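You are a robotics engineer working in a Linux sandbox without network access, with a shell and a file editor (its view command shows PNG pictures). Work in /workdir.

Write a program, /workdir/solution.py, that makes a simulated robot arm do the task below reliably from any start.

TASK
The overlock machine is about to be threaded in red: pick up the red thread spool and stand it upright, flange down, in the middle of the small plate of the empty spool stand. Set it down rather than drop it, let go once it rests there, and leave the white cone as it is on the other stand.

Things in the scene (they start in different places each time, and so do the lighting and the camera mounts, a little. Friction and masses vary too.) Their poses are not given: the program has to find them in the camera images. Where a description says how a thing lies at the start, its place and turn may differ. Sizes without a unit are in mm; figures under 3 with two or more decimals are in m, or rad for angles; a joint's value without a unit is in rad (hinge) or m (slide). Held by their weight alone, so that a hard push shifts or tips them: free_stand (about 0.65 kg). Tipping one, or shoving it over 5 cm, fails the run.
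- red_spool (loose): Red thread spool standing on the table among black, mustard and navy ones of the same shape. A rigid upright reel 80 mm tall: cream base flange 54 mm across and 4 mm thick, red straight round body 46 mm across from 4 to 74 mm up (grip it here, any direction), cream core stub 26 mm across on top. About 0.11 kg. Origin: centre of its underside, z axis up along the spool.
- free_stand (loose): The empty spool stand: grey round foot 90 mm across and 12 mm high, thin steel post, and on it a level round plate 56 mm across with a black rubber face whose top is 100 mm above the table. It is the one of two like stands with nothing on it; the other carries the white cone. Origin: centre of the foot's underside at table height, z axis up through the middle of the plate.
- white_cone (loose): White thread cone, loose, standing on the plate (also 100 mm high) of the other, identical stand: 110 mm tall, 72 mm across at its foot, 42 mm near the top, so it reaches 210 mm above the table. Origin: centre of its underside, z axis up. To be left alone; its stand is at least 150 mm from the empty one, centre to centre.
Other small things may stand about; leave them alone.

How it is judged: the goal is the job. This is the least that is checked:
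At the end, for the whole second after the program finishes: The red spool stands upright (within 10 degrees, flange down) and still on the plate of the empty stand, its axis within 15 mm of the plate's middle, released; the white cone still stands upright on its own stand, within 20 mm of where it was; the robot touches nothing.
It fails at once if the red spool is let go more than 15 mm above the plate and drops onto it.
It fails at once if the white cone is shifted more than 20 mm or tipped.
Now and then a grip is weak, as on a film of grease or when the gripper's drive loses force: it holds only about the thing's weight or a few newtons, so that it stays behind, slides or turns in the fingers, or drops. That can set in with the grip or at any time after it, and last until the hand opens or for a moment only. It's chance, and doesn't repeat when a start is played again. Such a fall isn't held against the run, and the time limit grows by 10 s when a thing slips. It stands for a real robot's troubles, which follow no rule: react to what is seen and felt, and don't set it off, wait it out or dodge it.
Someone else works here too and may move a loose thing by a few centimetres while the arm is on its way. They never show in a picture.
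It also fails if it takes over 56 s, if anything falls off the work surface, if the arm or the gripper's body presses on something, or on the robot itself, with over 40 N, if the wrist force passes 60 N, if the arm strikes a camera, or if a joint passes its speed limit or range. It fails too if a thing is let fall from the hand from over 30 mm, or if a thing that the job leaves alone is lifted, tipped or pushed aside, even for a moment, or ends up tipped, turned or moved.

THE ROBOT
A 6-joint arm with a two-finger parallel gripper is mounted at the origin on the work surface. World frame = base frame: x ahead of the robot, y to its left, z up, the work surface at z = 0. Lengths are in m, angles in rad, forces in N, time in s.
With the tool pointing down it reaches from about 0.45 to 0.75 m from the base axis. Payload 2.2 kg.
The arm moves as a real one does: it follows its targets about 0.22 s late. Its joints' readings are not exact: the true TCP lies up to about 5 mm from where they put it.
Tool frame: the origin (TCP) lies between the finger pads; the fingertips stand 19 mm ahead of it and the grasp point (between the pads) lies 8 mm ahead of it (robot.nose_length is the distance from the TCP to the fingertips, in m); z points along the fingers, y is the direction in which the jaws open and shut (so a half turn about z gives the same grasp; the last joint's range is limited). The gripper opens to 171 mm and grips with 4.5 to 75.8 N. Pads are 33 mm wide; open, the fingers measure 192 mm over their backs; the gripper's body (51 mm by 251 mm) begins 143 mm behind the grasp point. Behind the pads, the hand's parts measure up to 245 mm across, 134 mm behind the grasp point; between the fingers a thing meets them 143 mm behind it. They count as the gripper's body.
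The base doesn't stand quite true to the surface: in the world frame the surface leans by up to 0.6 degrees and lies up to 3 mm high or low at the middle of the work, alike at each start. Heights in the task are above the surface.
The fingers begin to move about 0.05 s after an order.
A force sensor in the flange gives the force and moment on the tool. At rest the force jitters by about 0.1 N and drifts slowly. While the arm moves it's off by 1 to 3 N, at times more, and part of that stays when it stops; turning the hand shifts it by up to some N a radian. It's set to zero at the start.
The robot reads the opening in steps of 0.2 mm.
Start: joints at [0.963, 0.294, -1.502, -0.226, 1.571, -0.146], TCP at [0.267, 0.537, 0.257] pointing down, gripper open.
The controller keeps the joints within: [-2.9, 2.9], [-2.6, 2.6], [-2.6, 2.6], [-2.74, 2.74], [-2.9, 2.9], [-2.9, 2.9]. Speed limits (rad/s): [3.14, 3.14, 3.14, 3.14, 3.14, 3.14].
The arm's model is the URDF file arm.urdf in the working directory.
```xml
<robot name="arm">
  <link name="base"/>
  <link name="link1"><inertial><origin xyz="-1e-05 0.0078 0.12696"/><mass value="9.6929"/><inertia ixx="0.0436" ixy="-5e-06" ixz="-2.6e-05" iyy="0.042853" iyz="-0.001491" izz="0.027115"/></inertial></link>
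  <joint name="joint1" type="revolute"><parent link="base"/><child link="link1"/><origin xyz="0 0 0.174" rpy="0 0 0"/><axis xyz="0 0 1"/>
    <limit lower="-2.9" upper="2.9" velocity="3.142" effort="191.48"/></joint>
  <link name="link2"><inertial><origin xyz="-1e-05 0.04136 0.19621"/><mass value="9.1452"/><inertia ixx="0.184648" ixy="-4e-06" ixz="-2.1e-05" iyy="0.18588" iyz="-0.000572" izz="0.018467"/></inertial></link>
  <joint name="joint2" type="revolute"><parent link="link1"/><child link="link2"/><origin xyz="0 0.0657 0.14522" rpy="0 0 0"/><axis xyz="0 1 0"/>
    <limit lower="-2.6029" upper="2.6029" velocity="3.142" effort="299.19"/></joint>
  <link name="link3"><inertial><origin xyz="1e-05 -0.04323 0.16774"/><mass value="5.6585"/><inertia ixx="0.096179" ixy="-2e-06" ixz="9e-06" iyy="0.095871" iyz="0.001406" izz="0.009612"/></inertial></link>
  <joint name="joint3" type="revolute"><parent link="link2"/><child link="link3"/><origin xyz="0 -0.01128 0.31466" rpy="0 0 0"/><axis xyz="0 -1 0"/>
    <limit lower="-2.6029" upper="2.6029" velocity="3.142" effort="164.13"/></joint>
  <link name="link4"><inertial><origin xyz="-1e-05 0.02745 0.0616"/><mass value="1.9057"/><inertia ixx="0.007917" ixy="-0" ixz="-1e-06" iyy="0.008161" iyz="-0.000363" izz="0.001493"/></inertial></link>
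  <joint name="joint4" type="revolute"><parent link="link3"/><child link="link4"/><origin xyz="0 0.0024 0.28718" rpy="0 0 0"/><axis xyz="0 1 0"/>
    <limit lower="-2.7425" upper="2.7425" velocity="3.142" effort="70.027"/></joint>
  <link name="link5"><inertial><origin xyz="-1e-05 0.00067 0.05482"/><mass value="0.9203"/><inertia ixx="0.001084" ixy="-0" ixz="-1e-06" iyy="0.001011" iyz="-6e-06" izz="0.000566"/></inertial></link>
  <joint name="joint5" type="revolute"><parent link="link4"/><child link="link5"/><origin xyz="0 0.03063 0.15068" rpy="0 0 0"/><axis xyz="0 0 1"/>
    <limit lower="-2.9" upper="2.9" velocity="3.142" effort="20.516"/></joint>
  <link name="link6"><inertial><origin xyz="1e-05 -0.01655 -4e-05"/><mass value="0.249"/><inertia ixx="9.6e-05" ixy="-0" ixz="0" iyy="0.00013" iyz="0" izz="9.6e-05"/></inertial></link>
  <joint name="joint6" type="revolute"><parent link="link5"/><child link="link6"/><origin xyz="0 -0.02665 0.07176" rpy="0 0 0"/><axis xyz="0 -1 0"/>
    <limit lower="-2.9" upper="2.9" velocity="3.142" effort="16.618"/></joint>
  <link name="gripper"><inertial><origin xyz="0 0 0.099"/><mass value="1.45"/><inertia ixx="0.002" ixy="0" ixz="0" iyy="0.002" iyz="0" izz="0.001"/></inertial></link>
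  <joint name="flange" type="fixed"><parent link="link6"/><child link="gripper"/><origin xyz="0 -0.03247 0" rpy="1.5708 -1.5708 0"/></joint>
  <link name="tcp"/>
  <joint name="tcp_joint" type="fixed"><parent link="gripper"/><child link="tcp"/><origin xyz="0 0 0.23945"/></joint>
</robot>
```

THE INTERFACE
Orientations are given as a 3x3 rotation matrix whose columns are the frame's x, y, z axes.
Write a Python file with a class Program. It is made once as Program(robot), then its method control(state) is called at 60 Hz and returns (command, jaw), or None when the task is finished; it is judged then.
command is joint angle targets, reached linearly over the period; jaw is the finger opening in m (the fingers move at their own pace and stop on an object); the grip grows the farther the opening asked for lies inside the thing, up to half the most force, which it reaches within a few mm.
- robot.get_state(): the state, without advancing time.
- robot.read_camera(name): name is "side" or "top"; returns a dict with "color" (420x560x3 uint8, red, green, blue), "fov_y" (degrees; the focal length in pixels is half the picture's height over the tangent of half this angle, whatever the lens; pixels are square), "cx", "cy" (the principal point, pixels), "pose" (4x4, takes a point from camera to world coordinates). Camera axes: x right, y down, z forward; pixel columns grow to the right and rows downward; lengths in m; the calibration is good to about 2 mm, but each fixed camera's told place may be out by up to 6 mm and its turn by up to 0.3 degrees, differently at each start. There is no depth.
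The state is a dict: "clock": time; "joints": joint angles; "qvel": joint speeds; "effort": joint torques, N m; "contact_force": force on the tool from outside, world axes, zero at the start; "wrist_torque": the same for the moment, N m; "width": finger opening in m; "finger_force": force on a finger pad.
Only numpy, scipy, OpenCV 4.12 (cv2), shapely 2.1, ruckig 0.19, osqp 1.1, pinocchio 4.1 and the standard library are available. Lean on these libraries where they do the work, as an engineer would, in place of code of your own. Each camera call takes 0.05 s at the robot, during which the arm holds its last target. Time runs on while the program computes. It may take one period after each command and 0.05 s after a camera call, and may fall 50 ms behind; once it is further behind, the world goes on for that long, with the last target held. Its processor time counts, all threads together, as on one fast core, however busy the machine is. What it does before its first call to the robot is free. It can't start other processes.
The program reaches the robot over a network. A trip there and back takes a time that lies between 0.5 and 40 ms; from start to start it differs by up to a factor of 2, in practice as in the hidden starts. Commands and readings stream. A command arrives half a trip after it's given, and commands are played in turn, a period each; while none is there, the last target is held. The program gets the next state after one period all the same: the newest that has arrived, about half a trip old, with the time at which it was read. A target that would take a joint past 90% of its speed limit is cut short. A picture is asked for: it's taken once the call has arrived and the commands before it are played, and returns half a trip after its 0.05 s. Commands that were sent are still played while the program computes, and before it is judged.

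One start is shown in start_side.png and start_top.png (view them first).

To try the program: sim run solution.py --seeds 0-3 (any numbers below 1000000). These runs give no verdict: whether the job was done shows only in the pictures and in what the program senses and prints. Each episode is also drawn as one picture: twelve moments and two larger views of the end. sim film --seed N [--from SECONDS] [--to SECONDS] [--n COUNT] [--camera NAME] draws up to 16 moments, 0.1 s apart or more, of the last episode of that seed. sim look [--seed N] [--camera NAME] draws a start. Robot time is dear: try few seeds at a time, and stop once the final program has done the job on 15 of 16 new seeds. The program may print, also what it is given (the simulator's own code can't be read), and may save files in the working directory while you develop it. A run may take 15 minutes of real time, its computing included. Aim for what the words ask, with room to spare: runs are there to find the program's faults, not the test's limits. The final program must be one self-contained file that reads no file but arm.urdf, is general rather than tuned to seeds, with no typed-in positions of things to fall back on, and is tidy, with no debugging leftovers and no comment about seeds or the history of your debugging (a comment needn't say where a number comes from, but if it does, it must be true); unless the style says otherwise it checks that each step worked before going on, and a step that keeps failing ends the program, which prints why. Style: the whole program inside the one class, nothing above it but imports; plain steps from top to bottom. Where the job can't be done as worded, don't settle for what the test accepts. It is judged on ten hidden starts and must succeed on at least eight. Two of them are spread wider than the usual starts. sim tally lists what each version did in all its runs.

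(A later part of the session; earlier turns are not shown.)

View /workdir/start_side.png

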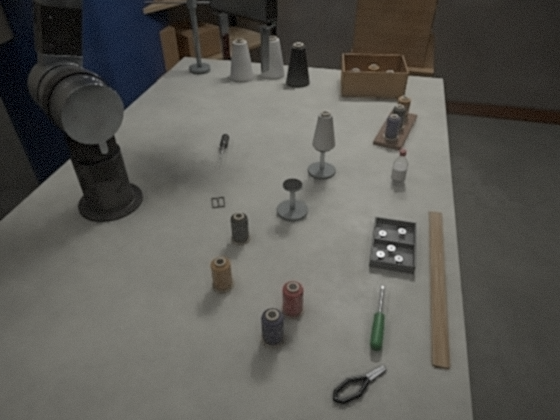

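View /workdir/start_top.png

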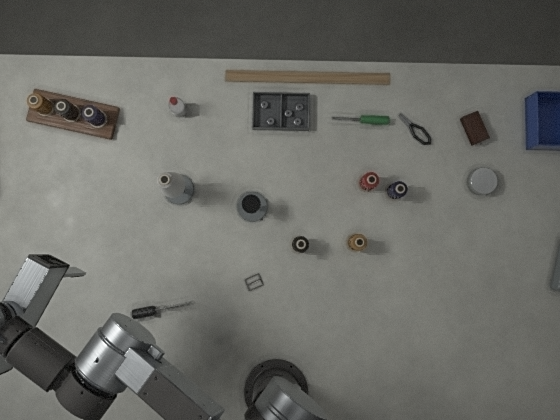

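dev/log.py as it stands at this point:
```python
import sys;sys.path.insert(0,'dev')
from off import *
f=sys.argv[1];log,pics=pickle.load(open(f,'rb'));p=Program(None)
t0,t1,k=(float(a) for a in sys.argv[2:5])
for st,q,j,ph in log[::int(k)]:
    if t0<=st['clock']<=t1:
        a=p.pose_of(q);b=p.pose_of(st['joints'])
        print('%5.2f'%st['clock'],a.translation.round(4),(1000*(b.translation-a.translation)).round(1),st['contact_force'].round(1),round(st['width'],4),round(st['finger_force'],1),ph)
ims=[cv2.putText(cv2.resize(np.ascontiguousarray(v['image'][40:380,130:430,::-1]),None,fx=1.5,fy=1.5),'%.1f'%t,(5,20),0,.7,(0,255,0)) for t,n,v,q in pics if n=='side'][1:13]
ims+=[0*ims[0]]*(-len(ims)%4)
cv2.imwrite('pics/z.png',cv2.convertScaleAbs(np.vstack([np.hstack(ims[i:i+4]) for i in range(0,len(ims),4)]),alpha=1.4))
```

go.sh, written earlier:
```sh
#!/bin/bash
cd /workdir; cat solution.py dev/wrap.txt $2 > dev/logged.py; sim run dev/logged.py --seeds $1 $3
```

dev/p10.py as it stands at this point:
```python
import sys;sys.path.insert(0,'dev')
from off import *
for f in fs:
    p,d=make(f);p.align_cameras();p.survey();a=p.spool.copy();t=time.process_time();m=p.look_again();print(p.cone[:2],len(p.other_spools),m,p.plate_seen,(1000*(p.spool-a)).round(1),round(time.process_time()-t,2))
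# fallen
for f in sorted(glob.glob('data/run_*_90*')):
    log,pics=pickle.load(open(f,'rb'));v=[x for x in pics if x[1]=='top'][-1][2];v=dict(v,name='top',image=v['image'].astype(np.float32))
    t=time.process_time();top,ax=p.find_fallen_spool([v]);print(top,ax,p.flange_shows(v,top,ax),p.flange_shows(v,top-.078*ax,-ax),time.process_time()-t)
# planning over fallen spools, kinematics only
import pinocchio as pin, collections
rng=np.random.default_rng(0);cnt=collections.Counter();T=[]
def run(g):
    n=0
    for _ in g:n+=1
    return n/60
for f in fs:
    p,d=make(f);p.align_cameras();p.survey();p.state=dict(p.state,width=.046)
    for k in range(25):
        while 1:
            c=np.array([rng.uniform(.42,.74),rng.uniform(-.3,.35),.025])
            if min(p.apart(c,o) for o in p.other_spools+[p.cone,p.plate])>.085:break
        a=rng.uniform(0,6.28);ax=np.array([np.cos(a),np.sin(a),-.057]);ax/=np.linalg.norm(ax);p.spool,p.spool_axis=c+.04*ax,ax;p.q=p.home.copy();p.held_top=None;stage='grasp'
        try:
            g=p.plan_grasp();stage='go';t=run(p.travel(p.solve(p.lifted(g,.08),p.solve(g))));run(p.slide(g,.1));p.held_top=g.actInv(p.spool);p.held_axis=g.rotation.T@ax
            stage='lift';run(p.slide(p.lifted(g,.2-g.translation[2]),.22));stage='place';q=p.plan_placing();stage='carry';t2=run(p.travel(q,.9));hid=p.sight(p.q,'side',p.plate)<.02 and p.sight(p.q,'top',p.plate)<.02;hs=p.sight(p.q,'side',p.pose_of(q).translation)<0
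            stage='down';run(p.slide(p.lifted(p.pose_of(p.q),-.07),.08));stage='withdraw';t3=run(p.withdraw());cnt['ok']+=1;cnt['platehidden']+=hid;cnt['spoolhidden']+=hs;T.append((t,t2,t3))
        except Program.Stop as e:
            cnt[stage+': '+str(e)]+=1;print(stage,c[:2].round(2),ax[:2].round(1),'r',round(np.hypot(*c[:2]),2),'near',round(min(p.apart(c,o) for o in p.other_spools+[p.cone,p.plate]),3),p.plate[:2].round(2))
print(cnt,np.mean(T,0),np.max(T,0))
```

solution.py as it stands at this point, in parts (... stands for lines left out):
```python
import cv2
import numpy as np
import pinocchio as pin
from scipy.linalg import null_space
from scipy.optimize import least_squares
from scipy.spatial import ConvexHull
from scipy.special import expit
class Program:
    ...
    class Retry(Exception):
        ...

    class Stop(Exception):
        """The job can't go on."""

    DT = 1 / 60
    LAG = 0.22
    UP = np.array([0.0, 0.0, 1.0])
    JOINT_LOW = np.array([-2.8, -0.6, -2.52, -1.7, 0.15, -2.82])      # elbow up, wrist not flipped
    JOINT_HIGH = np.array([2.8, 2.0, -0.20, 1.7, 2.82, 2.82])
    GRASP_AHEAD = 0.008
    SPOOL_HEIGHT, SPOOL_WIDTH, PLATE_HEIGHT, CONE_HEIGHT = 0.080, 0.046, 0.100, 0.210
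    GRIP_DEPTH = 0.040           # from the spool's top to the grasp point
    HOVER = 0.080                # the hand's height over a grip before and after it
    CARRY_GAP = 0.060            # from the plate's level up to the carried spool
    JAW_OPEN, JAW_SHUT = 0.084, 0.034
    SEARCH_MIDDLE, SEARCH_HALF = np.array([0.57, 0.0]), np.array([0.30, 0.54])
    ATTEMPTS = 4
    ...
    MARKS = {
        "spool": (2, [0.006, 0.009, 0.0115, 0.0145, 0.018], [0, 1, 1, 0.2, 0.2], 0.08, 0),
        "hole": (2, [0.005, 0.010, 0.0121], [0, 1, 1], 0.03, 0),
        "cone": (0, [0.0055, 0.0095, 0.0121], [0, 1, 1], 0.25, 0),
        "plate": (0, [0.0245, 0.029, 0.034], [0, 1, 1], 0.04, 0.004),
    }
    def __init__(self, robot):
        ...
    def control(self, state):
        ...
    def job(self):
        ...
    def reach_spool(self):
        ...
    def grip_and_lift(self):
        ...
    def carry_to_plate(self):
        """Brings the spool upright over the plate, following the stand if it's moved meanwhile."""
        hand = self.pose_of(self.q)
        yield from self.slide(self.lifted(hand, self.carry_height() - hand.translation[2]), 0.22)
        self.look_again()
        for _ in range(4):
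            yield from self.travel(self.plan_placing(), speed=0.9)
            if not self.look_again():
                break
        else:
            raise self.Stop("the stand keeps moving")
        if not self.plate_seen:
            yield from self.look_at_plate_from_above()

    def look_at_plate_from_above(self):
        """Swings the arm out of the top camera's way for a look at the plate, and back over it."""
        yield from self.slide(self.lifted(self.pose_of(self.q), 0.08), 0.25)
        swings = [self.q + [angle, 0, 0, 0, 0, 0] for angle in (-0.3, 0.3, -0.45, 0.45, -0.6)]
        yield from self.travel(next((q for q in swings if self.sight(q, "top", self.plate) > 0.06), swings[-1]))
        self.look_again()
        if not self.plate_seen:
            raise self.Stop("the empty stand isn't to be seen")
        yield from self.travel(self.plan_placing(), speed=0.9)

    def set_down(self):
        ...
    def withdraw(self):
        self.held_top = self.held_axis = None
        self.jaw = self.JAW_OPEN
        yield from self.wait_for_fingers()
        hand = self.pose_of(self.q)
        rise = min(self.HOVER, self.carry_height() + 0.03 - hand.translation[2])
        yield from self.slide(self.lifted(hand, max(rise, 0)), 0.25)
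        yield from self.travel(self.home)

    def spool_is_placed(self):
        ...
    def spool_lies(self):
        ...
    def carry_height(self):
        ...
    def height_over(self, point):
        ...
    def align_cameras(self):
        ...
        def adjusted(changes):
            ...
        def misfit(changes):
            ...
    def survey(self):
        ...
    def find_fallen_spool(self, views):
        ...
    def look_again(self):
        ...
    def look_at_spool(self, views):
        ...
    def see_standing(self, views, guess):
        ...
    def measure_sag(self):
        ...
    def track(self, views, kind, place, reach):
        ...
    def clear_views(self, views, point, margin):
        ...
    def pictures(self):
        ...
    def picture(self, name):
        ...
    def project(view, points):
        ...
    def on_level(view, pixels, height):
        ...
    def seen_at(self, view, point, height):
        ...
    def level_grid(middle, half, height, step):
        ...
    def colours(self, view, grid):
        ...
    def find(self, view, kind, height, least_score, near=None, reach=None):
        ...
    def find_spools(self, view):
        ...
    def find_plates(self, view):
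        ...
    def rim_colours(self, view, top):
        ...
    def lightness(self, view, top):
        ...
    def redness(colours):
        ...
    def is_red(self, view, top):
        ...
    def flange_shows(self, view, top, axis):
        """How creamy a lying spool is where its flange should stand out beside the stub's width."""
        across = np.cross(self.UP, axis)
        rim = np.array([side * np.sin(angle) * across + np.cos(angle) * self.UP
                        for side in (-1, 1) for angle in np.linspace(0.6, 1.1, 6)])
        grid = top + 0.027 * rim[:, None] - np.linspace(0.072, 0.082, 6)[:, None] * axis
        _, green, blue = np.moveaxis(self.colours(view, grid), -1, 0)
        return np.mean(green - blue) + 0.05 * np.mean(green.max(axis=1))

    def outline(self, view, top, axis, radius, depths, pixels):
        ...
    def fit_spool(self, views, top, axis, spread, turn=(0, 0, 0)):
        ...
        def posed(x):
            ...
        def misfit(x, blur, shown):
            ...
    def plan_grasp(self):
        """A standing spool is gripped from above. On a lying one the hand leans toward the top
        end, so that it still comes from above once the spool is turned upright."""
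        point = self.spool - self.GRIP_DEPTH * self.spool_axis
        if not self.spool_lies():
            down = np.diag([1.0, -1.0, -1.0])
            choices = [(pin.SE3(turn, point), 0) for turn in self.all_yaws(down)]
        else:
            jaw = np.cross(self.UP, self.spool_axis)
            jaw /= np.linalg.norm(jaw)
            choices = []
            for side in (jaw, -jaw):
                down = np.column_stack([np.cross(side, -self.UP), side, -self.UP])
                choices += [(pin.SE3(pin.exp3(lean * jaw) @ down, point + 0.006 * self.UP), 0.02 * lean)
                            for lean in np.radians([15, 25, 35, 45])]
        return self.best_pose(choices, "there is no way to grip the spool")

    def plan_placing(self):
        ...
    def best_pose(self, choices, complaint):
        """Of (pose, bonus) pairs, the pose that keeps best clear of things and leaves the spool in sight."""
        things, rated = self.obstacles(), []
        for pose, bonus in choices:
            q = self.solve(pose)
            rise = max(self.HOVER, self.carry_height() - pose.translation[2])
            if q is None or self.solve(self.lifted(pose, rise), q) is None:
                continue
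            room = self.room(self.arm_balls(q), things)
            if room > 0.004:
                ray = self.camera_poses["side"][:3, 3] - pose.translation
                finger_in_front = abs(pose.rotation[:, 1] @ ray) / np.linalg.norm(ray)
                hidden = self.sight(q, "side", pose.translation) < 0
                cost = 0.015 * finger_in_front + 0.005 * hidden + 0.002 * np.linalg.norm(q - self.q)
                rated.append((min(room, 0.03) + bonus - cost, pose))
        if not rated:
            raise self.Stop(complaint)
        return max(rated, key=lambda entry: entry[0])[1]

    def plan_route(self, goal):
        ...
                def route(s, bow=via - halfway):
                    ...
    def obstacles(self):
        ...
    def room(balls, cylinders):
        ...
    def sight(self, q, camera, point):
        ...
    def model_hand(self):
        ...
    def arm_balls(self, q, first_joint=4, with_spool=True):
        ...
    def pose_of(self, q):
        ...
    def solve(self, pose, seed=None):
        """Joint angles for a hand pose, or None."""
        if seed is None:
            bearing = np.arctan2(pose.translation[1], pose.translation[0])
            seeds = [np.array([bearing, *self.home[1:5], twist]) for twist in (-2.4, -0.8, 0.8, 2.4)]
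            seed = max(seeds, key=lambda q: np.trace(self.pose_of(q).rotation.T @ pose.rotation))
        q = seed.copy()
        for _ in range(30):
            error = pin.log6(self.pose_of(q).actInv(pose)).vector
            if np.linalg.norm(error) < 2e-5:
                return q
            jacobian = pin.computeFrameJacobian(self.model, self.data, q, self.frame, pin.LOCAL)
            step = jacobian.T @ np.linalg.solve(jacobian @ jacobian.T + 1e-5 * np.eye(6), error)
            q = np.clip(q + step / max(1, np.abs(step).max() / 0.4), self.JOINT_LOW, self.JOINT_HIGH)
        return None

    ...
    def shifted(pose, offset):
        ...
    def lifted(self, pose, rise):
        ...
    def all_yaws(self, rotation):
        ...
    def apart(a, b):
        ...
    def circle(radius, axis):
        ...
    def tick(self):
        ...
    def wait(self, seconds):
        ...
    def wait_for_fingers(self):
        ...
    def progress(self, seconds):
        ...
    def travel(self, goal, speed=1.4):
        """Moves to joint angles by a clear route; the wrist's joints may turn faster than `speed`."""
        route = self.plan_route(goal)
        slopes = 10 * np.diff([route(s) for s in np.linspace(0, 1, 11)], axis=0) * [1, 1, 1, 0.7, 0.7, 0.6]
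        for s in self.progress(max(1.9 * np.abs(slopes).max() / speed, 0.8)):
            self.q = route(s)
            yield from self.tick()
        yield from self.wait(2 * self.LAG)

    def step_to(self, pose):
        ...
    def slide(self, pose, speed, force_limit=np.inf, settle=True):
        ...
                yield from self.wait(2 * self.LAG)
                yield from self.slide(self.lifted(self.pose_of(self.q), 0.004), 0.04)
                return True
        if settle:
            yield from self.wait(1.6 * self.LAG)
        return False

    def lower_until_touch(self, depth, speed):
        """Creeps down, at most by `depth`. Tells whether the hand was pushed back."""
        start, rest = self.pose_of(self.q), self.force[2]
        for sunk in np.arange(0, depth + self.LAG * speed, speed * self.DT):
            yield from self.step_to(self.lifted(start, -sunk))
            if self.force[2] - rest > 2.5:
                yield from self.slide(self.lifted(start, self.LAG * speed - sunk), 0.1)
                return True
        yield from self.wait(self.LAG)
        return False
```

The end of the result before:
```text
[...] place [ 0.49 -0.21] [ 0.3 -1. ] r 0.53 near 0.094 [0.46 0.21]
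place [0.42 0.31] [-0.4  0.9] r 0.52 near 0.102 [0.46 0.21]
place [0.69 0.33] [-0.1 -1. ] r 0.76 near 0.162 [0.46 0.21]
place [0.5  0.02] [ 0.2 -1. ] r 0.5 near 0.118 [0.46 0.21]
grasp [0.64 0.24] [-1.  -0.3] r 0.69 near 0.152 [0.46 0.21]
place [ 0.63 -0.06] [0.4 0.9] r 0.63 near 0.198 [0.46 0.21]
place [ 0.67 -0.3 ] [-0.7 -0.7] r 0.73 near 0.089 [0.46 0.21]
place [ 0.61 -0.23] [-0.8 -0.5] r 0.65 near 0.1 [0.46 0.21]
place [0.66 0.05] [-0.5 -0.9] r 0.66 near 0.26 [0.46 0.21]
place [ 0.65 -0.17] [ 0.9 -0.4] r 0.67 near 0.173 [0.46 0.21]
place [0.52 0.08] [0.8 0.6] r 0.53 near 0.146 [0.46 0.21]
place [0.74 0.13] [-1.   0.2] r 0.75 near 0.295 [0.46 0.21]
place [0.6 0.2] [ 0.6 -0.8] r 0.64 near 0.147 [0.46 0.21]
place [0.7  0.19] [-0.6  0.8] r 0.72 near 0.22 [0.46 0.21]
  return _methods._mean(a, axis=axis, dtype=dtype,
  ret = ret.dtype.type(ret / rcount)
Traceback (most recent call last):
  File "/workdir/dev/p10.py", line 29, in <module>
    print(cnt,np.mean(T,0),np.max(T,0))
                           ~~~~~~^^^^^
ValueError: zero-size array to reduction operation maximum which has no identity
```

```bash
cd /workdir; python3 - <<'E'
s=open('solution.py').read()
s=s.replace("room = self.room(self.arm_balls(q), things)\n            if room","room = self.room(self.arm_balls(q, with_spool=False), things)\n            if room")
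s=s.replace('''        return np.mean(green - blue) + 0.05 * np.mean(green.max(axis=1))''','''        table = np.median(self.colours(view, (top + self.circle(0.12, self.UP))[None]), axis=(0, 1))
        return np.mean(green - blue * table[1] / table[2]) + 0.03 * np.mean(green.max(axis=1))''').replace("np.linspace(0.6, 1.1, 6)])","np.linspace(0.65, 1.15, 6)])")
open('solution.py','w').write(s)
s=open('dev/p10.py').read()
s=s.replace("range(25)","range(12)")
open('dev/p10.py','w').write(s)
E
python3 dev/p10.py | tail -n +13
```

```text
[0.6716 0.1008 0.0223] [ 0.9172  0.3934 -0.0631] 7.1553297 3.3405979 0.13384305300000054
[0.6877 0.0705 0.0227] [ 0.3156  0.9473 -0.0546] 5.763117 3.1428406 0.09532952600000044
[0.621  0.063  0.0227] [ 0.8688  0.492  -0.0561] 6.537121 3.441805 0.09819009299999948
[ 0.708  -0.1178  0.0227] [-0.9499  0.3065 -0.061 ] 5.2106113 3.5944507 0.11197073299999971
grasp [0.61 0.17] [-1.  -0.3] r 0.64 near 0.112 [0.64 0.33]
grasp [0.72 0.23] [1. 0.] r 0.76 near 0.131 [0.64 0.33]
grasp [0.74 0.34] [-0.4 -0.9] r 0.81 near 0.101 [0.64 0.33]
grasp [0.45 0.24] [ 0.2 -1. ] r 0.51 near 0.092 [0.64 0.33]
grasp [0.45 0.08] [-0.3  1. ] r 0.46 near 0.105 [0.64 0.33]
grasp [ 0.72 -0.06] [0.8 0.6] r 0.72 near 0.157 [0.64 0.33]
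grasp [0.58 0.04] [ 0.2 -1. ] r 0.58 near 0.092 [0.49 0.03]
grasp [0.72 0.33] [1.  0.1] r 0.79 near 0.14 [0.49 0.03]
grasp [0.7  0.34] [ 1.  -0.3] r 0.77 near 0.119 [0.49 0.03]
grasp [0.47 0.33] [ 0.8 -0.6] r 0.57 near 0.111 [0.49 0.03]
grasp [0.68 0.3 ] [-0.1  1. ] r 0.74 near 0.109 [0.49 0.03]
grasp [ 0.59 -0.01] [ 0.9 -0.4] r 0.59 near 0.085 [0.49 0.03]
grasp [0.43 0.18] [-0.8 -0.7] r 0.47 near 0.153 [0.49 0.03]
grasp [0.64 0.31] [0.7 0.7] r 0.72 near 0.136 [0.53 0.39]
grasp [ 0.54 -0.02] [-1.   0.1] r 0.54 near 0.123 [0.46 0.07]
grasp [0.73 0.07] [1. 0.] r 0.74 near 0.274 [0.46 0.07]
grasp [0.67 0.34] [-0.8 -0.5] r 0.75 near 0.101 [0.46 0.07]
carry [0.6  0.09] [ 1.  -0.2] r 0.61 near 0.104 [0.5 0.4]
grasp [0.44 0.17] [0.9 0.5] r 0.47 near 0.09 [0.5 0.4]
grasp [0.71 0.2 ] [ 0.9 -0.5] r 0.74 near 0.229 [0.5 0.4]
grasp [0.44 0.26] [-0.7 -0.7] r 0.52 near 0.143 [0.5 0.4]
grasp [ 0.74 -0.18] [ 1.  -0.2] r 0.76 near 0.133 [0.5 0.4]
grasp [0.52 0.35] [ 0.2 -1. ] r 0.63 near 0.089 [0.5  0.08]
grasp [0.44 0.01] [-0.9  0.4] r 0.44 near 0.091 [0.5  0.08]
grasp [0.71 0.08] [1.  0.2] r 0.71 near 0.18 [0.57 0.2 ]
grasp [0.48 0.26] [-0.9 -0.4] r 0.55 near 0.11 [0.57 0.2 ]
grasp [0.43 0.08] [0.4 0.9] r 0.43 near 0.122 [0.61 0.25]
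carry [0.66 0.15] [ 0.9 -0.5] r 0.68 near 0.116 [0.61 0.25]
grasp [ 0.45 -0.02] [-0.8  0.6] r 0.45 near 0.085 [0.61 0.25]
grasp [0.48 0.31] [0.8 0.6] r 0.58 near 0.124 [0.45 0.14]
grasp [ 0.74 -0.13] [ 0.5 -0.9] r 0.75 near 0.132 [0.45 0.14]
grasp [0.73 0.17] [ 1.  -0.1] r 0.75 near 0.179 [0.45 0.14]
grasp [0.61 0.18] [-1.  -0.1] r 0.63 near 0.123 [0.45 0.14]
grasp [0.58 0.23] [0.2 1. ] r 0.63 near 0.104 [0.49 0.13]
grasp [0.45 0.27] [ 0.9 -0.4] r 0.52 near 0.134 [0.49 0.13]
grasp [0.48 0.33] [ 0.8 -0.6] r 0.58 near 0.085 [0.49 0.13]
grasp [0.51 0.17] [-0.9 -0.4] r 0.54 near 0.1 [0.65 0.31]
grasp [0.64 0.07] [-0.7 -0.7] r 0.64 near 0.098 [0.65 0.31]
grasp [0.72 0.01] [ 0.8 -0.6] r 0.72 near 0.296 [0.46 0.21]
grasp [0.57 0.19] [-1.   0.1] r 0.6 near 0.112 [0.46 0.21]
grasp [ 0.51 -0.3 ] [-0.2 -1. ] r 0.59 near 0.09 [0.46 0.21]
Counter({'ok': 103, 'grasp: there is no way to grip the spool': 39, 'spoolhidden': np.int64(8), 'carry: there is no clear way for the arm': 2, 'platehidden': np.int64(0)}) [3.0871 4.0869 3.7464] [8.45   8.2667 4.9167]
```

```bash
cd /workdir; python3 - <<'E'
s=open('solution.py').read()
s=s.replace("np.radians([15, 25, 35, 45])","np.radians([0, 7, 15, 25, 35, 45])")
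s=s.replace("""            rise = max(self.HOVER, self.carry_height() - pose.translation[2])
            if q is None or self.solve(self.lifted(pose, rise), q) is None:""","""            if q is None or self.solve(self.lifted(pose, self.HOVER), q) is None:""")
s=s.replace("""        hand = self.pose_of(self.q)
        yield from self.slide(self.lifted(hand, self.carry_height() - hand.translation[2]), 0.22)
""","""        yield from self.rise_to(self.carry_height())
""")
s=s.replace("""        hand = self.pose_of(self.q)
        rise = min(self.HOVER, self.carry_height() + 0.03 - hand.translation[2])
        yield from self.slide(self.lifted(hand, max(rise, 0)), 0.25)
""","""        yield from self.rise_to(self.carry_height() + 0.02)
""")
s=s.replace("yield from self.slide(self.lifted(self.pose_of(self.q), 0.08), 0.25)","yield from self.rise_to(self.carry_height() + 0.08)")
s=s.replace("""    def lower_until_touch""",'''    def rise_to(self, height):
        """Moves straight up to a height, or as near it as the arm reaches."""
        hand = self.pose_of(self.q)
        for rise in np.arange(height - hand.translation[2], 0, -0.02):
            if self.solve(self.lifted(hand, rise + 0.01), self.q) is not None:
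                yield from self.slide(self.lifted(hand, rise), 0.22)
                return

    def lower_until_touch''')
open('solution.py','w').write(s)
s=open('dev/p10.py').read()
s=s.replace("run(p.slide(p.lifted(g,.2-g.translation[2]),.22))","run(p.rise_to(.2))")
s=s.replace("p.plate[:2].round(2))\n","p.plate[:2].round(2),'cone',round(p.apart(c,p.cone),2),'lean',round(np.degrees(np.arccos(-g.rotation[2,2]))) if stage!='grasp' else why(p))\n")
s=s.replace("def run(g)","""def why(p):
    o=[];bp=p.best_pose
    def f(ch,c):
        for pose,b in ch[:6]:
            q=p.solve(pose);o.append(None if q is None else round(1000*p.room(p.arm_balls(q),p.obstacles())))
    p.best_pose=f;p.plan_grasp();del p.best_pose;return o
def run(g)""")
open('dev/p10.py','w').write(s)
E
python3 dev/p10.py | tail -n +17
```

```text
place [0.61 0.17] [-1.  -0.3] r 0.64 near 0.112 [0.64 0.33] cone 0.11 lean 7
place [0.72 0.23] [1. 0.] r 0.76 near 0.131 [0.64 0.33] cone 0.23 lean 7
place [0.74 0.34] [-0.4 -0.9] r 0.81 near 0.101 [0.64 0.33] cone 0.29 lean 0
place [0.63 0.15] [-0.8  0.6] r 0.65 near 0.128 [0.64 0.33] cone 0.13 lean 7
place [0.45 0.24] [ 0.2 -1. ] r 0.51 near 0.092 [0.64 0.33] cone 0.09 lean 0
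place [0.45 0.08] [-0.3  1. ] r 0.46 near 0.105 [0.64 0.33] cone 0.11 lean 0
grasp [0.58 0.04] [ 0.2 -1. ] r 0.58 near 0.092 [0.49 0.03] cone 0.3 lean [-2, -2, 1, 4, 2, 1]
place [0.72 0.33] [1.  0.1] r 0.79 near 0.14 [0.49 0.03] cone 0.14 lean 0
place [0.47 0.33] [ 0.8 -0.6] r 0.57 near 0.111 [0.49 0.03] cone 0.11 lean 0
grasp [0.68 0.3 ] [-0.1  1. ] r 0.74 near 0.109 [0.49 0.03] cone 0.11 lean [-2, -21, -42, -41, -25, None]
grasp [ 0.59 -0.01] [ 0.9 -0.4] r 0.59 near 0.085 [0.49 0.03] cone 0.36 lean [None, None, None, None, None, None]
place [ 0.42 -0.06] [0.9 0.5] r 0.43 near 0.134 [0.53 0.39] cone 0.17 lean 7
place [0.73 0.07] [1. 0.] r 0.74 near 0.274 [0.46 0.07] cone 0.34 lean 7
grasp [0.67 0.34] [-0.8 -0.5] r 0.75 near 0.101 [0.46 0.07] cone 0.1 lean [0, -20, -43, -48, None, None]
carry [0.6  0.09] [ 1.  -0.2] r 0.61 near 0.104 [0.5 0.4] cone 0.1 lean 25
grasp [0.44 0.17] [0.9 0.5] r 0.47 near 0.09 [0.5 0.4] cone 0.09 lean [-38, -49, None, None, None, None]
place [0.44 0.26] [-0.7 -0.7] r 0.52 near 0.143 [0.5 0.4] cone 0.17 lean 0
grasp [0.52 0.35] [ 0.2 -1. ] r 0.63 near 0.089 [0.5  0.08] cone 0.09 lean [-45, -46, -26, -14, -10, -8]
place [0.51 0.2 ] [-0.9 -0.4] r 0.55 near 0.123 [0.5  0.08] cone 0.18 lean 0
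grasp [0.44 0.01] [-0.9  0.4] r 0.44 near 0.091 [0.5  0.08] cone 0.38 lean [-4, None, None, None, None, None]
place [0.56 0.08] [0.7 0.7] r 0.56 near 0.116 [0.57 0.2 ] cone 0.28 lean 7
place [0.56 0.08] [0.7 0.7] r 0.57 near 0.115 [0.57 0.2 ] cone 0.28 lean 7
place [0.55 0.34] [ 0.9 -0.5] r 0.65 near 0.113 [0.61 0.25] cone 0.2 lean 7
place [0.43 0.08] [0.4 0.9] r 0.43 near 0.122 [0.61 0.25] cone 0.12 lean 0
carry [0.66 0.15] [ 0.9 -0.5] r 0.68 near 0.116 [0.61 0.25] cone 0.14 lean 25
place [ 0.45 -0.02] [-0.8  0.6] r 0.45 near 0.085 [0.61 0.25] cone 0.19 lean 7
place [0.48 0.31] [0.8 0.6] r 0.58 near 0.124 [0.45 0.14] cone 0.12 lean 0
place [0.73 0.17] [ 1.  -0.1] r 0.75 near 0.179 [0.45 0.14] cone 0.18 lean 7
grasp [0.61 0.18] [-1.  -0.1] r 0.63 near 0.123 [0.45 0.14] cone 0.12 lean [-36, -19, 2, None, None, None]
place [0.58 0.23] [0.2 1. ] r 0.63 near 0.104 [0.49 0.13] cone 0.1 lean 0
place [0.45 0.27] [ 0.9 -0.4] r 0.52 near 0.134 [0.49 0.13] cone 0.13 lean 0
place [ 0.5  -0.29] [-1.   0.1] r 0.58 near 0.105 [0.49 0.13] cone 0.63 lean 0
place [0.48 0.33] [ 0.8 -0.6] r 0.58 near 0.085 [0.49 0.13] cone 0.09 lean 0
place [ 0.58 -0.18] [-0.3  1. ] r 0.61 near 0.094 [0.65 0.31] cone 0.26 lean 0
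place [ 0.42 -0.02] [ 0.1 -1. ] r 0.42 near 0.103 [0.65 0.31] cone 0.15 lean 7
place [0.48 0.21] [ 0.7 -0.7] r 0.52 near 0.14 [0.65 0.31] cone 0.14 lean 7
grasp [0.51 0.17] [-0.9 -0.4] r 0.54 near 0.1 [0.65 0.31] cone 0.1 lean [-44, -49, None, None, None, None]
place [ 0.71 -0.01] [-0.8  0.6] r 0.71 near 0.124 [0.65 0.31] cone 0.19 lean 7
grasp [0.64 0.07] [-0.7 -0.7] r 0.64 near 0.098 [0.65 0.31] cone 0.1 lean [2, -18, -41, -50, None, None]
grasp [ 0.51 -0.3 ] [-0.2 -1. ] r 0.59 near 0.09 [0.46 0.21] cone 0.63 lean [1, 0, 0, 0, 0, 1]
Counter({'ok': 104, 'place: there is no way to reach the plate': 27, 'spoolhidden': np.int64(13), 'grasp: there is no way to grip the spool': 11, 'carry: there is no clear way for the arm': 2, 'platehidden': np.int64(0)}) [3.2631 4.3952 3.9619] [ 8.45   11.0667  5.2333]
```

```bash
cd /workdir; python3 - <<'E'
s=open('solution.py').read()
s=s.replace("-1.7, 0.15, -2.82])      # elbow up, wrist not flipped","-1.7, -2.0, -2.82])      # with the elbow up")
a=s.index("        if seed is None:");b=s.index("        q = seed.copy()")
s=s[:a]+'''        if seed is None:
            bearing = np.arctan2(pose.translation[1], pose.translation[0])
            level = pose.rotation[2, 2] > -0.2       # a level hand is reached with the wrist hanging down
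            arm = [0.0, -1.6, 1.5, -1.0] if level else self.home[1:5]
            seeds = [np.array([bearing, *arm, twist]) for twist in (-2.4, -0.8, 0.8, 2.4)]
            seed = max(seeds, key=lambda q: np.trace(self.pose_of(q).rotation.T @ pose.rotation))
'''+s[b:]
s=s.replace('''        slopes = 10 * np.diff([route(s) for s in np.linspace(0, 1, 11)], axis=0) * [1, 1, 1, 0.7, 0.7, 0.6]
        for s in self.progress(max(1.9 * np.abs(slopes).max() / speed, 0.8)):''','''        slopes = np.abs(np.diff([route(s) for s in self.progress(1.0)], axis=0)) / self.DT
        for s in self.progress(max(np.max(slopes / [speed, speed, speed, 1.6, 1.6, 2.1]), 0.9)):''').replace("by a clear route; the wrist's joints may turn faster than `speed`.","by a clear route, the three big joints no faster than `speed`.")
s=s.replace("yield from self.rise_to(self.carry_height())","yield from self.rise_to(self.carry_height() + (0.08 if self.spool_lies() else 0))")
open('solution.py','w').write(s)
s=open('dev/p10.py').read()
s=s.replace("run(p.rise_to(.2))","run(p.rise_to(.28))").replace("cnt['ok']+=1","cnt['ok']+=1;cnt['flipped']+=q[4]<0.1")
open('dev/p10.py','w').write(s)
E
python3 dev/p10.py | tail -n +17
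```

```text
place [0.72 0.23] [1. 0.] r 0.76 near 0.131 [0.64 0.33] cone 0.23 lean 7
grasp [0.58 0.04] [ 0.2 -1. ] r 0.58 near 0.092 [0.49 0.03] cone 0.3 lean [-2, -2, 1, 4, 2, 1]
grasp [0.68 0.3 ] [-0.1  1. ] r 0.74 near 0.109 [0.49 0.03] cone 0.11 lean [-2, -21, -42, -41, -25, None]
grasp [ 0.59 -0.01] [ 0.9 -0.4] r 0.59 near 0.085 [0.49 0.03] cone 0.36 lean [None, None, None, None, None, None]
grasp [0.67 0.34] [-0.8 -0.5] r 0.75 near 0.101 [0.46 0.07] cone 0.1 lean [0, -20, -43, -48, None, None]
grasp [0.44 0.17] [0.9 0.5] r 0.47 near 0.09 [0.5 0.4] cone 0.09 lean [-38, -49, None, None, None, None]
grasp [0.52 0.35] [ 0.2 -1. ] r 0.63 near 0.089 [0.5  0.08] cone 0.09 lean [-45, -46, -26, -14, -10, -8]
grasp [0.44 0.01] [-0.9  0.4] r 0.44 near 0.091 [0.5  0.08] cone 0.38 lean [-4, None, None, None, None, None]
place [0.56 0.08] [0.7 0.7] r 0.56 near 0.116 [0.57 0.2 ] cone 0.28 lean 7
place [0.56 0.08] [0.7 0.7] r 0.57 near 0.115 [0.57 0.2 ] cone 0.28 lean 7
place [0.55 0.34] [ 0.9 -0.5] r 0.65 near 0.113 [0.61 0.25] cone 0.2 lean 7
carry [0.66 0.15] [ 0.9 -0.5] r 0.68 near 0.116 [0.61 0.25] cone 0.14 lean 25
grasp [0.61 0.18] [-1.  -0.1] r 0.63 near 0.123 [0.45 0.14] cone 0.12 lean [-36, -19, 2, None, None, None]
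grasp [0.51 0.17] [-0.9 -0.4] r 0.54 near 0.1 [0.65 0.31] cone 0.1 lean [-44, -49, None, None, None, None]
grasp [0.64 0.07] [-0.7 -0.7] r 0.64 near 0.098 [0.65 0.31] cone 0.1 lean [2, -18, -41, -50, None, None]
grasp [ 0.51 -0.3 ] [-0.2 -1. ] r 0.59 near 0.09 [0.46 0.21] cone 0.63 lean [1, 0, 0, 0, 0, 1]
Counter({'ok': 128, 'flipped': np.int64(23), 'spoolhidden': np.int64(12), 'grasp: there is no way to grip the spool': 11, 'place: there is no way to reach the plate': 4, 'carry: there is no clear way for the arm': 1, 'platehidden': np.int64(0)}) [2.2462 3.0069 3.8079] [4.7167 6.6833 4.5   ]
```

```bash
cd /workdir; dev/go.sh 2-5 dev/drop.txt
```

```text
seed 2: ran (41.4 s, 0.51 s of it while the program computed)
  peaks (forces smoothed over 0.04 s; joint_speed as a share of its limit): {'wrist_N': 52.72, 'joint_speed': 0.51}; upsets: ['red_spool was moved 19 mm at 2.1 s']
  printed:
     0.00 survey [ 0.6229 -0.2318  0.08  ] [0. 0. 1.] [0.4873 0.0331 0.1   ] [0.5777 0.3465 0.21  ] 3
     2.75 look moved= True plate_seen True [16.6 -8.8] [-0.2 -0.2]
     7.04 standing [10.   2.2] jaw [-0.98 -0.17]
     7.04 sag mm -3.5 w 0.0455 f 37.9
     8.22 sag mm -2.7 w 0.0455 f 37.9
    14.88 survey [0.6236 0.0888 0.0226] [-0.441  -0.8943 -0.0754] [0.4873 0.033  0.1   ] [0.5776 0.3465 0.21  ] 3
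    Attempt failed: the spool slipped out of the fingers
    21.53 touch True after mm 18.0
    22.90 sag mm -2.0 w 0.0455 f 37.8
    24.07 sag mm -0.2 w 0.0455 f 37.8
    29.02 sag mm -12.8 w 0.0455 f 37.8
    33.35 touch True after mm 12.3
    33.35 standing [7.6 5.8] jaw [0.98 0.17]
    36.13 touch True after mm 4.0
    36.13 standing [-0.1 -0.1] jaw [0.98 0.17]
    39.87 survey [0.4875 0.0323 0.18  ] [0. 0. 1.] [0.4871 0.0331 0.1   ] [0.5776 0.3465 0.21  ] 3
    The red spool stands 1 mm from the plate's middle.
    39.87 END spool [0.4875 0.0323 0.18  ] plate [0.4871 0.0331 0.1   ] off mm [ 0.3 -0.7]
    /workdir/data/run_1799215725_16583.pkl
seed 3: ran (28.04 s, 0.35 s of it while the program computed)
  peaks (forces smoothed over 0.04 s; joint_speed as a share of its limit): {'wrist_N': 26.98, 'joint_speed': 0.64}; upsets: ['red_spool was moved 25 mm at 2.2 s']
  printed:
     0.00 survey [ 0.5028 -0.0284  0.08  ] [0. 0. 1.] [0.5304 0.387  0.1   ] [0.4868 0.0997 0.21  ] 3
     3.27 look moved= True plate_seen True [-11.9  21.3] [-0. -0.]
     7.59 standing [4.6 0.7] jaw [-0.98 -0.17]
     7.59 sag mm -1.0 w 0.0455 f 37.9
     8.79 sag mm -2.9 w 0.0455 f 37.9
    15.53 survey [0.7426 0.0826 0.0217] [ 0.9409  0.3317 -0.0682] [0.5304 0.387  0.1   ] [0.4867 0.0998 0.21  ] 3
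    Attempt failed: the spool slipped out of the fingers
    22.52 touch True after mm 18.0
    23.89 sag mm -3.7 w 0.0455 f 37.9
    25.09 sag mm -3.6 w 0.0455 f 37.9
    Stopped: there is no way to reach the plate
    26.49 END spool [0.7426 0.0826 0.0217] plate [0.5304 0.387  0.1   ] off mm [ 212.2 -304.5]
    /workdir/data/run_1799215706_16585.pkl
seed 4: ran (38.4 s, 0.47 s of it while the program computed)
  peaks (forces smoothed over 0.04 s; joint_speed as a share of its limit): {'wrist_N': 56.82, 'joint_speed': 0.66}
  printed:
     0.00 survey [ 0.6423 -0.2155  0.08  ] [0. 0. 1.] [0.5042 0.0768 0.1   ] [0.6126 0.3526 0.21  ] 3
     5.50 standing [-0.4 -0.1] jaw [-0.98 -0.17]
     5.50 sag mm -4.5 w 0.0455 f 37.9
     6.70 sag mm -2.7 w 0.0455 f 37.9
    13.27 survey [0.6305 0.0046 0.0237] [ 0.8275 -0.5569 -0.0711] [0.5041 0.0768 0.1   ] [0.6126 0.3526 0.21  ] 3
    Attempt failed: the spool slipped out of the fingers
    20.18 touch True after mm 23.2
    21.55 sag mm 1.8 w 0.0453 f 37.9
    22.74 sag mm 2.1 w 0.0453 f 37.9
    27.96 sag mm -5.9 w 0.0453 f 37.9
    32.02 touch True after mm 11.1
    32.02 standing [-0.1  1.6] jaw [-0.77 -0.64]
    36.87 survey [0.5036 0.0782 0.18  ] [0. 0. 1.] [0.5033 0.0768 0.1   ] [0.6126 0.3527 0.21  ] 3
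    The red spool stands 1 mm from the plate's middle.
    36.87 END spool [0.5036 0.0782 0.18  ] plate [0.5033 0.0768 0.1   ] off mm [0.3 1.4]
    /workdir/data/run_1799215718_16589.pkl
seed 5: ran (39.87 s, 0.51 s of it while the program computed)
  peaks (forces smoothed over 0.04 s; joint_speed as a share of its limit): {'wrist_N': 21.51, 'joint_speed': 0.66}
  printed:
     0.00 survey [ 0.6012 -0.2176  0.08  ] [0. 0. 1.] [0.4997 0.396  0.1   ] [0.5024 0.1065 0.21  ] 3
     5.47 standing [2.3 0.3] jaw [-0.98 -0.17]
     5.47 sag mm -3.0 w 0.0455 f 37.9
     6.62 sag mm -2.2 w 0.0455 f 37.9
    13.42 survey [0.6894 0.163  0.0232] [ 0.3261  0.9439 -0.053 ] [0.4997 0.3959 0.1   ] [0.5023 0.1065 0.21  ] 3
    Attempt failed: the spool slipped out of the fingers
    20.43 touch True after mm 15.2
    21.79 sag mm -5.0 w 0.0455 f 37.9
    22.94 sag mm -1.8 w 0.0455 f 37.9
    27.41 sag mm 0.2 w 0.0455 f 37.9
    31.32 touch True after mm 11.5
    31.32 standing [2.5 2.4] jaw [-0.87 -0.5 ]
    34.06 touch True after mm 4.1
    34.06 standing [0.1 0.2] jaw [-0.87 -0.5 ]
    38.36 survey [0.5001 0.3954 0.18  ] [0. 0. 1.] [0.4993 0.3955 0.1   ] [0.5023 0.1066 0.21  ] 3
    The red spool stands 1 mm from the plate's middle.
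    38.36 END spool [0.5001 0.3954 0.18  ] plate [0.4993 0.3955 0.1   ] off mm [ 0.7 -0.1]
    /workdir/data/run_1799215725_16591.pkl
seed 2 drawn, picture: /workdir/pics/film_22_2.png
seed 3 drawn, picture: /workdir/pics/film_22_3.png
seed 4 drawn, picture: /workdir/pics/film_22_4.png
seed 5 drawn, picture: /workdir/pics/film_22_5.png
4 run
```

View /workdir/pics/film_22_4.png

```bash
cd /workdir; python3 dev/log.py data/run_*_16589.pkl 18.5 21.6 5; echo; python3 dev/log.py data/run_*_16583.pkl 20 23 5; python3 - <<'E'
import pickle,glob,numpy as np
for n in (16583,16585,16589,16591):
    log,_=pickle.load(open(glob.glob(f'/workdir/data/run_*_{n}.pkl')[0],'rb'));d={}
    for st,q,j,ph in log: k=ph.split('/tick')[0];d[k]=max(d.get(k,0),round(float(np.linalg.norm(st['contact_force']))))
    print({k:v for k,v in d.items() if v>7})
E
```

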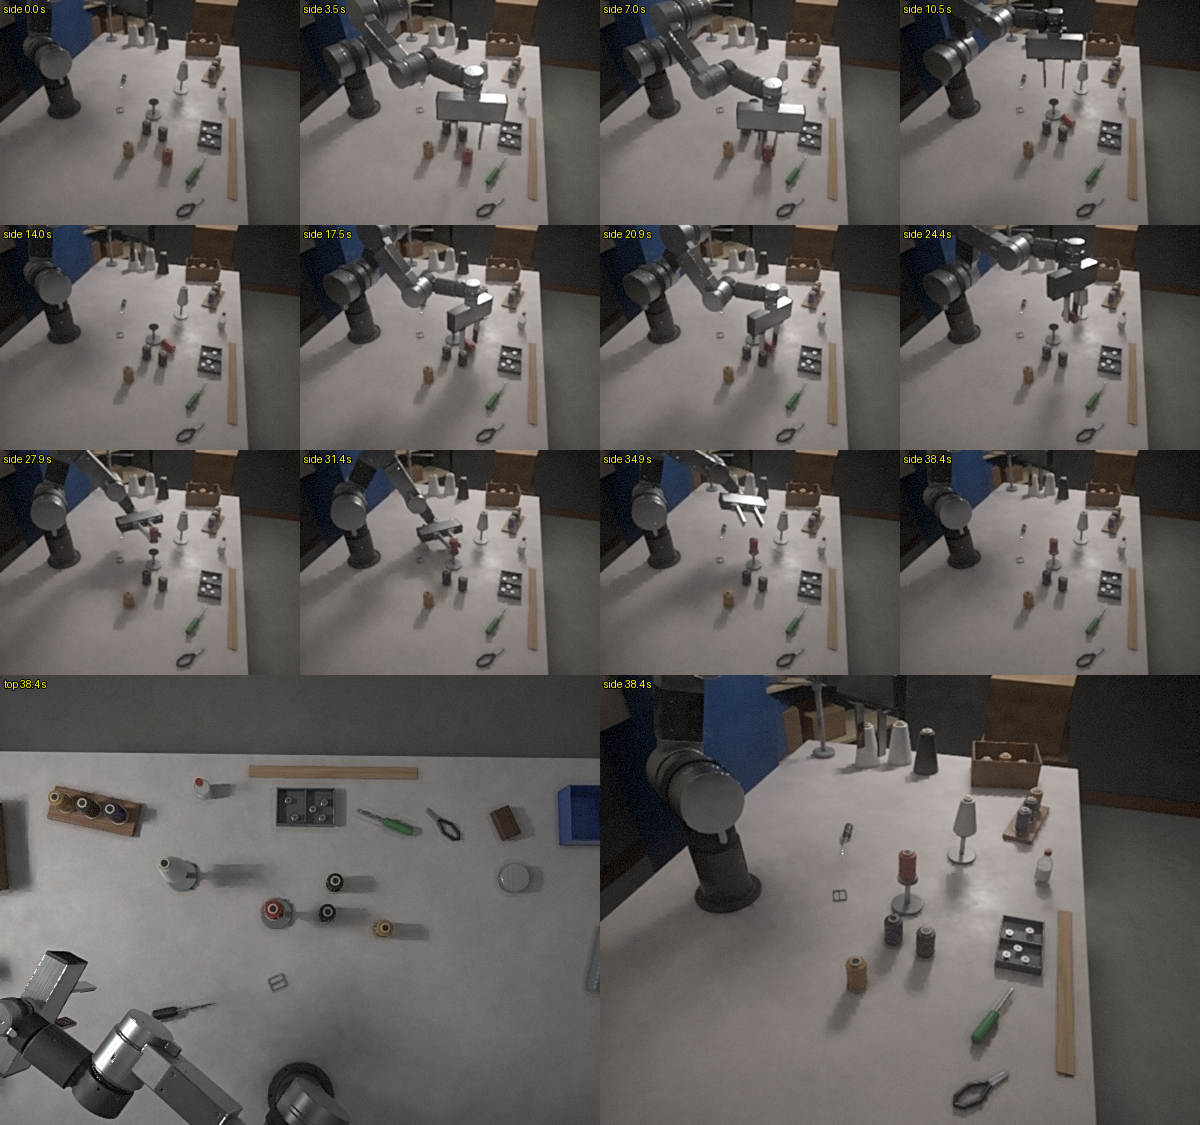

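```text
18.57 [0.5974 0.0269 0.0185] [ 0.  -0.   3.8] [0.9 3.7 0.3] 0.0839 0.0 grip_and_lift/lower_until_touch/lower_until_touch
18.65 [0.5974 0.0269 0.0173] [ 0.  -0.   3.8] [1.  3.7 0.3] 0.0839 0.0 grip_and_lift/lower_until_touch/lower_until_touch
18.73 [0.5974 0.0269 0.016 ] [ 0.  -0.   3.8] [1.1 4.3 0.3] 0.0839 0.0 grip_and_lift/lower_until_touch/lower_until_touch
18.82 [0.5974 0.0269 0.0148] [ 0.  -0.   3.8] [1.2 4.8 0.4] 0.0839 0.0 grip_and_lift/lower_until_touch/lower_until_touch
18.90 [0.5974 0.0269 0.0135] [ 0.  -0.   3.8] [1.3 3.3 0.9] 0.0839 0.0 grip_and_lift/lower_until_touch/lower_until_touch
18.98 [0.5974 0.0269 0.0123] [ 0.  -0.   3.8] [1.6 3.6 0.5] 0.0839 0.0 grip_and_lift/lower_until_touch/lower_until_touch
19.07 [0.5974 0.0269 0.011 ] [ 0.  -0.   3.8] [1.5 4.  0.4] 0.0839 0.0 grip_and_lift/lower_until_touch/lower_until_touch
19.15 [0.5974 0.0269 0.0098] [ 0.  -0.   3.8] [1.7 4.3 0.4] 0.0839 0.0 grip_and_lift/lower_until_touch/lower_until_touch
19.23 [0.5974 0.0269 0.0085] [ 0.  -0.   3.8] [1.5 4.7 0. ] 0.0839 0.0 grip_and_lift/lower_until_touch/lower_until_touch
19.32 [0.5974 0.0269 0.0073] [ 0.  -0.   3.8] [1.9 4.1 0.2] 0.0839 0.0 grip_and_lift/lower_until_touch/lower_until_touch
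19.40 [0.5974 0.0269 0.006 ] [ 0.  -0.   3.8] [1.3 4.1 0.8] 0.0839 0.0 grip_and_lift/lower_until_touch/lower_until_touch
19.48 [0.5974 0.0269 0.0062] [ 0.2 -0.1  3.4] [-14.4   7.1  23.6] 0.0841 11.3 grip_and_lift/lower_until_touch/lower_until_touch
19.57 [0.5974 0.0269 0.0071] [ 0.4 -0.1  2.4] [-27.1  10.8  42.2] 0.0841 20.8 grip_and_lift/lower_until_touch/lower_until_touch
19.65 [0.5974 0.0269 0.0083] [ 0.4 -0.1  1.2] [-30.9  11.8  47.4] 0.0841 23.5 grip_and_lift/lower_until_touch/lower_until_touch
19.73 [0.5974 0.0269 0.0091] [ 0.4 -0.1  0.3] [-30.6  11.5  47. ] 0.0841 23.3 grip_and_lift/lower_until_touch/lower_until_touch
19.82 [0.5974 0.0269 0.0093] [ 0.4 -0.1  0.2] [-26.6  10.6  40.3] 0.0841 20.0 grip_and_lift/lower_until_touch/lower_until_touch
19.90 [0.5974 0.0269 0.0093] [ 0.3 -0.1  0.2] [-17.8   9.1  28.3] 0.0841 13.8 grip_and_lift/lower_until_touch/lower_until_touch
19.98 [0.5974 0.0269 0.0093] [ 0.2 -0.1  0.3] [-12.6   8.2  21.3] 0.0841 10.5 grip_and_lift/lower_until_touch/lower_until_touch
20.07 [0.5974 0.0269 0.0093] [ 0.2 -0.1  0.3] [-10.4   7.2  18.2] 0.0841 8.9 grip_and_lift/lower_until_touch/lower_until_touch
20.15 [0.5974 0.0269 0.0093] [ 0.2 -0.1  0.3] [-9.3  7.  16.7] 0.0841 8.2 grip_and_lift/lower_until_touch/lower_until_touch
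20.23 [0.5974 0.0269 0.0094] [ 0.2 -0.1  0.2] [-8.6  6.9 16.2] 0.0841 7.9 grip_and_lift/slide/step_to
20.32 [0.5974 0.0269 0.0103] [ 0.2 -0.1 -0.7] [-8.3  6.8 15.8] 0.0841 7.7 grip_and_lift/slide/step_to
20.40 [0.5974 0.0269 0.0118] [ 0.2 -0.1 -2.2] [-6.5  6.6 13.3] 0.0841 6.5 grip_and_lift/slide/step_to
20.48 [0.5974 0.0269 0.0129] [ 0.1 -0.  -3.3] [0.  5.1 4.7] 0.0839 2.0 grip_and_lift/slide/step_to
20.57 [0.5974 0.0269 0.0133] [-0.5  0.2 -3.6] [ 1.7  4.3 -0.1] 0.0839 0.0 grip_and_lift/slide/step_to
20.65 [0.5974 0.0269 0.0133] [-0.5  0.3 -2.5] [ 1.5  4.4 -0.3] 0.0839 0.0 grip_and_lift/slide/wait
20.73 [0.5974 0.0269 0.0133] [-0.1  0.2 -1.1] [1.1 4.1 0.3] 0.0839 0.0 grip_and_lift/slide/wait
20.82 [0.5974 0.0269 0.0133] [-0.2  0.1 -0.6] [1.  3.9 0.1] 0.0839 0.0 grip_and_lift/slide/wait
20.90 [0.5974 0.0269 0.0133] [-0.2  0.1 -0.5] [1.1 3.9 0.4] 0.0839 0.0 grip_and_lift/slide/wait
20.98 [0.5974 0.0269 0.0133] [-0.3  0.1 -0.4] [0.9 4.1 0.4] 0.0839 0.0 grip_and_lift/wait_for_fingers/wait
21.07 [0.5974 0.0269 0.0133] [-0.3  0.1 -0.3] [0.7 4.1 0.2] 0.0819 0.0 grip_and_lift/wait_for_fingers/wait
21.15 [0.5974 0.0269 0.0133] [-0.3  0.1 -0.3] [0.3 4.1 0.7] 0.0733 0.0 grip_and_lift/wait_for_fingers/wait
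21.23 [0.5974 0.0269 0.0133] [-0.3  0.1 -0.3] [0.5 4.1 0.4] 0.063 0.0 grip_and_lift/wait_for_fingers/wait
21.32 [0.5974 0.0269 0.0133] [-0.2  0.  -0.1] [0.6 4.  0.6] 0.0524 0.0 grip_and_lift/wait_for_fingers/wait
21.40 [0.5974 0.0269 0.0133] [-0.1  0.1 -0.1] [ 1.   4.1 -0.4] 0.0453 37.9 grip_and_lift/wait_for_fingers/wait
21.48 [0.5974 0.0269 0.0133] [-0.1  0.  -0.1] [0.9 4.6 0.2] 0.0453 37.9 grip_and_lift/wait_for_fingers/wait

20.00 [0.6412 0.1246 0.0216] [-0.  -0.   3.7] [ 0.1 -0.4 -0.7] 0.0839 0.0 grip_and_lift/lower_until_touch/lower_until_touch
20.08 [0.6412 0.1246 0.0204] [ 0.  -0.   3.8] [-0.6 -0.9 -0.4] 0.0839 0.0 grip_and_lift/lower_until_touch/lower_until_touch
20.17 [0.6412 0.1246 0.0191] [ 0.  -0.   3.8] [-0.8 -0.8 -0.1] 0.0839 0.0 grip_and_lift/lower_until_touch/lower_until_touch
20.25 [0.6412 0.1246 0.0179] [ 0.  -0.   3.8] [ 0.  -0.4 -0.3] 0.0839 0.0 grip_and_lift/lower_until_touch/lower_until_touch
20.33 [0.6412 0.1246 0.0166] [ 0.  -0.   3.8] [-0.1 -0.9  0.2] 0.0839 0.0 grip_and_lift/lower_until_touch/lower_until_touch
20.42 [0.6412 0.1246 0.0154] [ 0.  -0.   3.8] [-0.4 -0.9  0. ] 0.0839 0.0 grip_and_lift/lower_until_touch/lower_until_touch
20.50 [0.6412 0.1246 0.0141] [ 0.  -0.   3.8] [ 0.1 -0.3  0.1] 0.0839 0.0 grip_and_lift/lower_until_touch/lower_until_touch
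20.58 [0.6412 0.1246 0.0129] [ 0.  -0.   3.8] [ 0.  -0.6 -0.5] 0.0839 0.0 grip_and_lift/lower_until_touch/lower_until_touch
20.67 [0.6412 0.1246 0.0116] [ 0.  -0.   3.8] [ 0.3 -0.5  0.2] 0.0839 0.0 grip_and_lift/lower_until_touch/lower_until_touch
20.75 [0.6412 0.1246 0.0104] [0.2 0.  4. ] [-3.8 -1.7  5.1] 0.0839 2.6 grip_and_lift/lower_until_touch/lower_until_touch
20.83 [0.6412 0.1246 0.0106] [0.5 0.1 3.5] [-17.5  -6.2  19.5] 0.0841 9.8 grip_and_lift/lower_until_touch/lower_until_touch
20.92 [0.6412 0.1246 0.0114] [0.7 0.1 2.5] [-29.6  -9.7  32.8] 0.0841 16.4 grip_and_lift/lower_until_touch/lower_until_touch
21.00 [0.6412 0.1246 0.0126] [0.7 0.1 1.2] [-35.2 -11.2  38.6] 0.0841 19.3 grip_and_lift/lower_until_touch/lower_until_touch
21.08 [0.6412 0.1246 0.0135] [0.7 0.1 0.4] [-35.1 -10.8  38.2] 0.0841 19.2 grip_and_lift/lower_until_touch/lower_until_touch
21.17 [0.6412 0.1246 0.0137] [0.7 0.1 0.3] [-31.3  -9.7  33.2] 0.0841 16.5 grip_and_lift/lower_until_touch/lower_until_touch
21.25 [0.6412 0.1246 0.0137] [0.7 0.1 0.4] [-21.   -6.4  21.9] 0.0841 11.0 grip_and_lift/lower_until_touch/lower_until_touch
21.33 [0.6412 0.1246 0.0137] [0.6 0.1 0.5] [-16.2  -4.9  16.8] 0.0841 8.3 grip_and_lift/lower_until_touch/lower_until_touch
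21.42 [0.6412 0.1246 0.0137] [0.6 0.1 0.5] [-13.5  -4.1  14.2] 0.0841 7.2 grip_and_lift/lower_until_touch/lower_until_touch
21.50 [0.6412 0.1246 0.0137] [0.6 0.1 0.6] [-12.6  -3.9  13.3] 0.0841 6.7 grip_and_lift/lower_until_touch/lower_until_touch
21.58 [0.6412 0.1246 0.0138] [0.6 0.1 0.4] [-12.4  -3.9  12.7] 0.0841 6.5 grip_and_lift/slide/step_to
21.67 [0.6412 0.1246 0.0147] [ 0.6  0.1 -0.4] [-12.2  -3.8  13. ] 0.0841 6.4 grip_and_lift/slide/step_to
21.75 [0.6412 0.1246 0.0161] [ 0.5  0.1 -1.8] [-11.1  -3.4  11.3] 0.0841 5.7 grip_and_lift/slide/step_to
21.83 [0.6412 0.1246 0.0173] [ 0.5  0.1 -2.9] [-5.6 -2.3  5.5] 0.0841 3.0 grip_and_lift/slide/step_to
21.92 [0.6412 0.1246 0.0177] [ 0.5 -0.1 -2.8] [ 0.5 -1.3 -0.3] 0.0839 0.0 grip_and_lift/slide/step_to
22.00 [0.6412 0.1246 0.0177] [ 0.6 -0.3 -1.7] [ 0.5 -1.5 -0.3] 0.0839 0.0 grip_and_lift/slide/wait
22.08 [0.6412 0.1246 0.0177] [ 0.5 -0.2 -0.6] [ 0.6 -0.9 -0.5] 0.0839 0.0 grip_and_lift/slide/wait
22.17 [0.6412 0.1246 0.0177] [ 0.4 -0.3 -0.2] [-0.1 -0.6  0. ] 0.0839 0.0 grip_and_lift/slide/wait
22.25 [0.6412 0.1246 0.0177] [ 0.2 -0.2 -0.1] [ 0.1 -0.3  0.1] 0.0839 0.0 grip_and_lift/slide/wait
22.33 [0.6412 0.1246 0.0177] [ 0.1 -0.1 -0.1] [ 0.3 -0.3 -0. ] 0.0839 0.0 grip_and_lift/wait_for_fingers/wait
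22.42 [0.6412 0.1246 0.0177] [ 0.  -0.1 -0.1] [ 0.3 -0.5 -0. ] 0.0819 0.0 grip_and_lift/wait_for_fingers/wait
22.50 [0.6412 0.1246 0.0177] [ 0.  -0.  -0.1] [-0.2 -0.9 -0.2] 0.0733 0.0 grip_and_lift/wait_for_fingers/wait
22.58 [0.6412 0.1246 0.0177] [ 0. -0. -0.] [ 0.1 -0.9 -0.1] 0.063 0.0 grip_and_lift/wait_for_fingers/wait
22.67 [0.6412 0.1246 0.0177] [-0.   0.1 -0. ] [-0.5 -0.4 -0.1] 0.0524 0.3 grip_and_lift/wait_for_fingers/wait
22.75 [0.6412 0.1246 0.0177] [-0.  0. -0.] [ 0.3 -0.9 -0.2] 0.0455 37.8 grip_and_lift/wait_for_fingers/wait
22.83 [0.6412 0.1246 0.0177] [-0.  0. -0.] [-0.1 -0.8 -0.3] 0.0455 37.8 grip_and_lift/wait_for_fingers/wait
{'grip_and_lift/slide/step_to': 18, 'grip_and_lift/lower_until_touch/lower_until_touch': 53, 'set_down/lower_until_touch/lower_until_touch': 10}
{'grip_and_lift/slide/step_to': 16, 'grip_and_lift/lower_until_touch/lower_until_touch': 27}
{'grip_and_lift/slide/step_to': 20, 'carry_to_plate/travel': 8, 'withdraw/travel': 8, 'grip_and_lift/lower_until_touch/lower_until_touch': 58, 'set_down/slide/step_to': 8, 'set_down/lower_until_touch/lower_until_touch': 10}
{'reach_spool/travel': 8, 'grip_and_lift/slide/step_to': 11, 'grip_and_lift/lower_until_touch/lower_until_touch': 21}
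```

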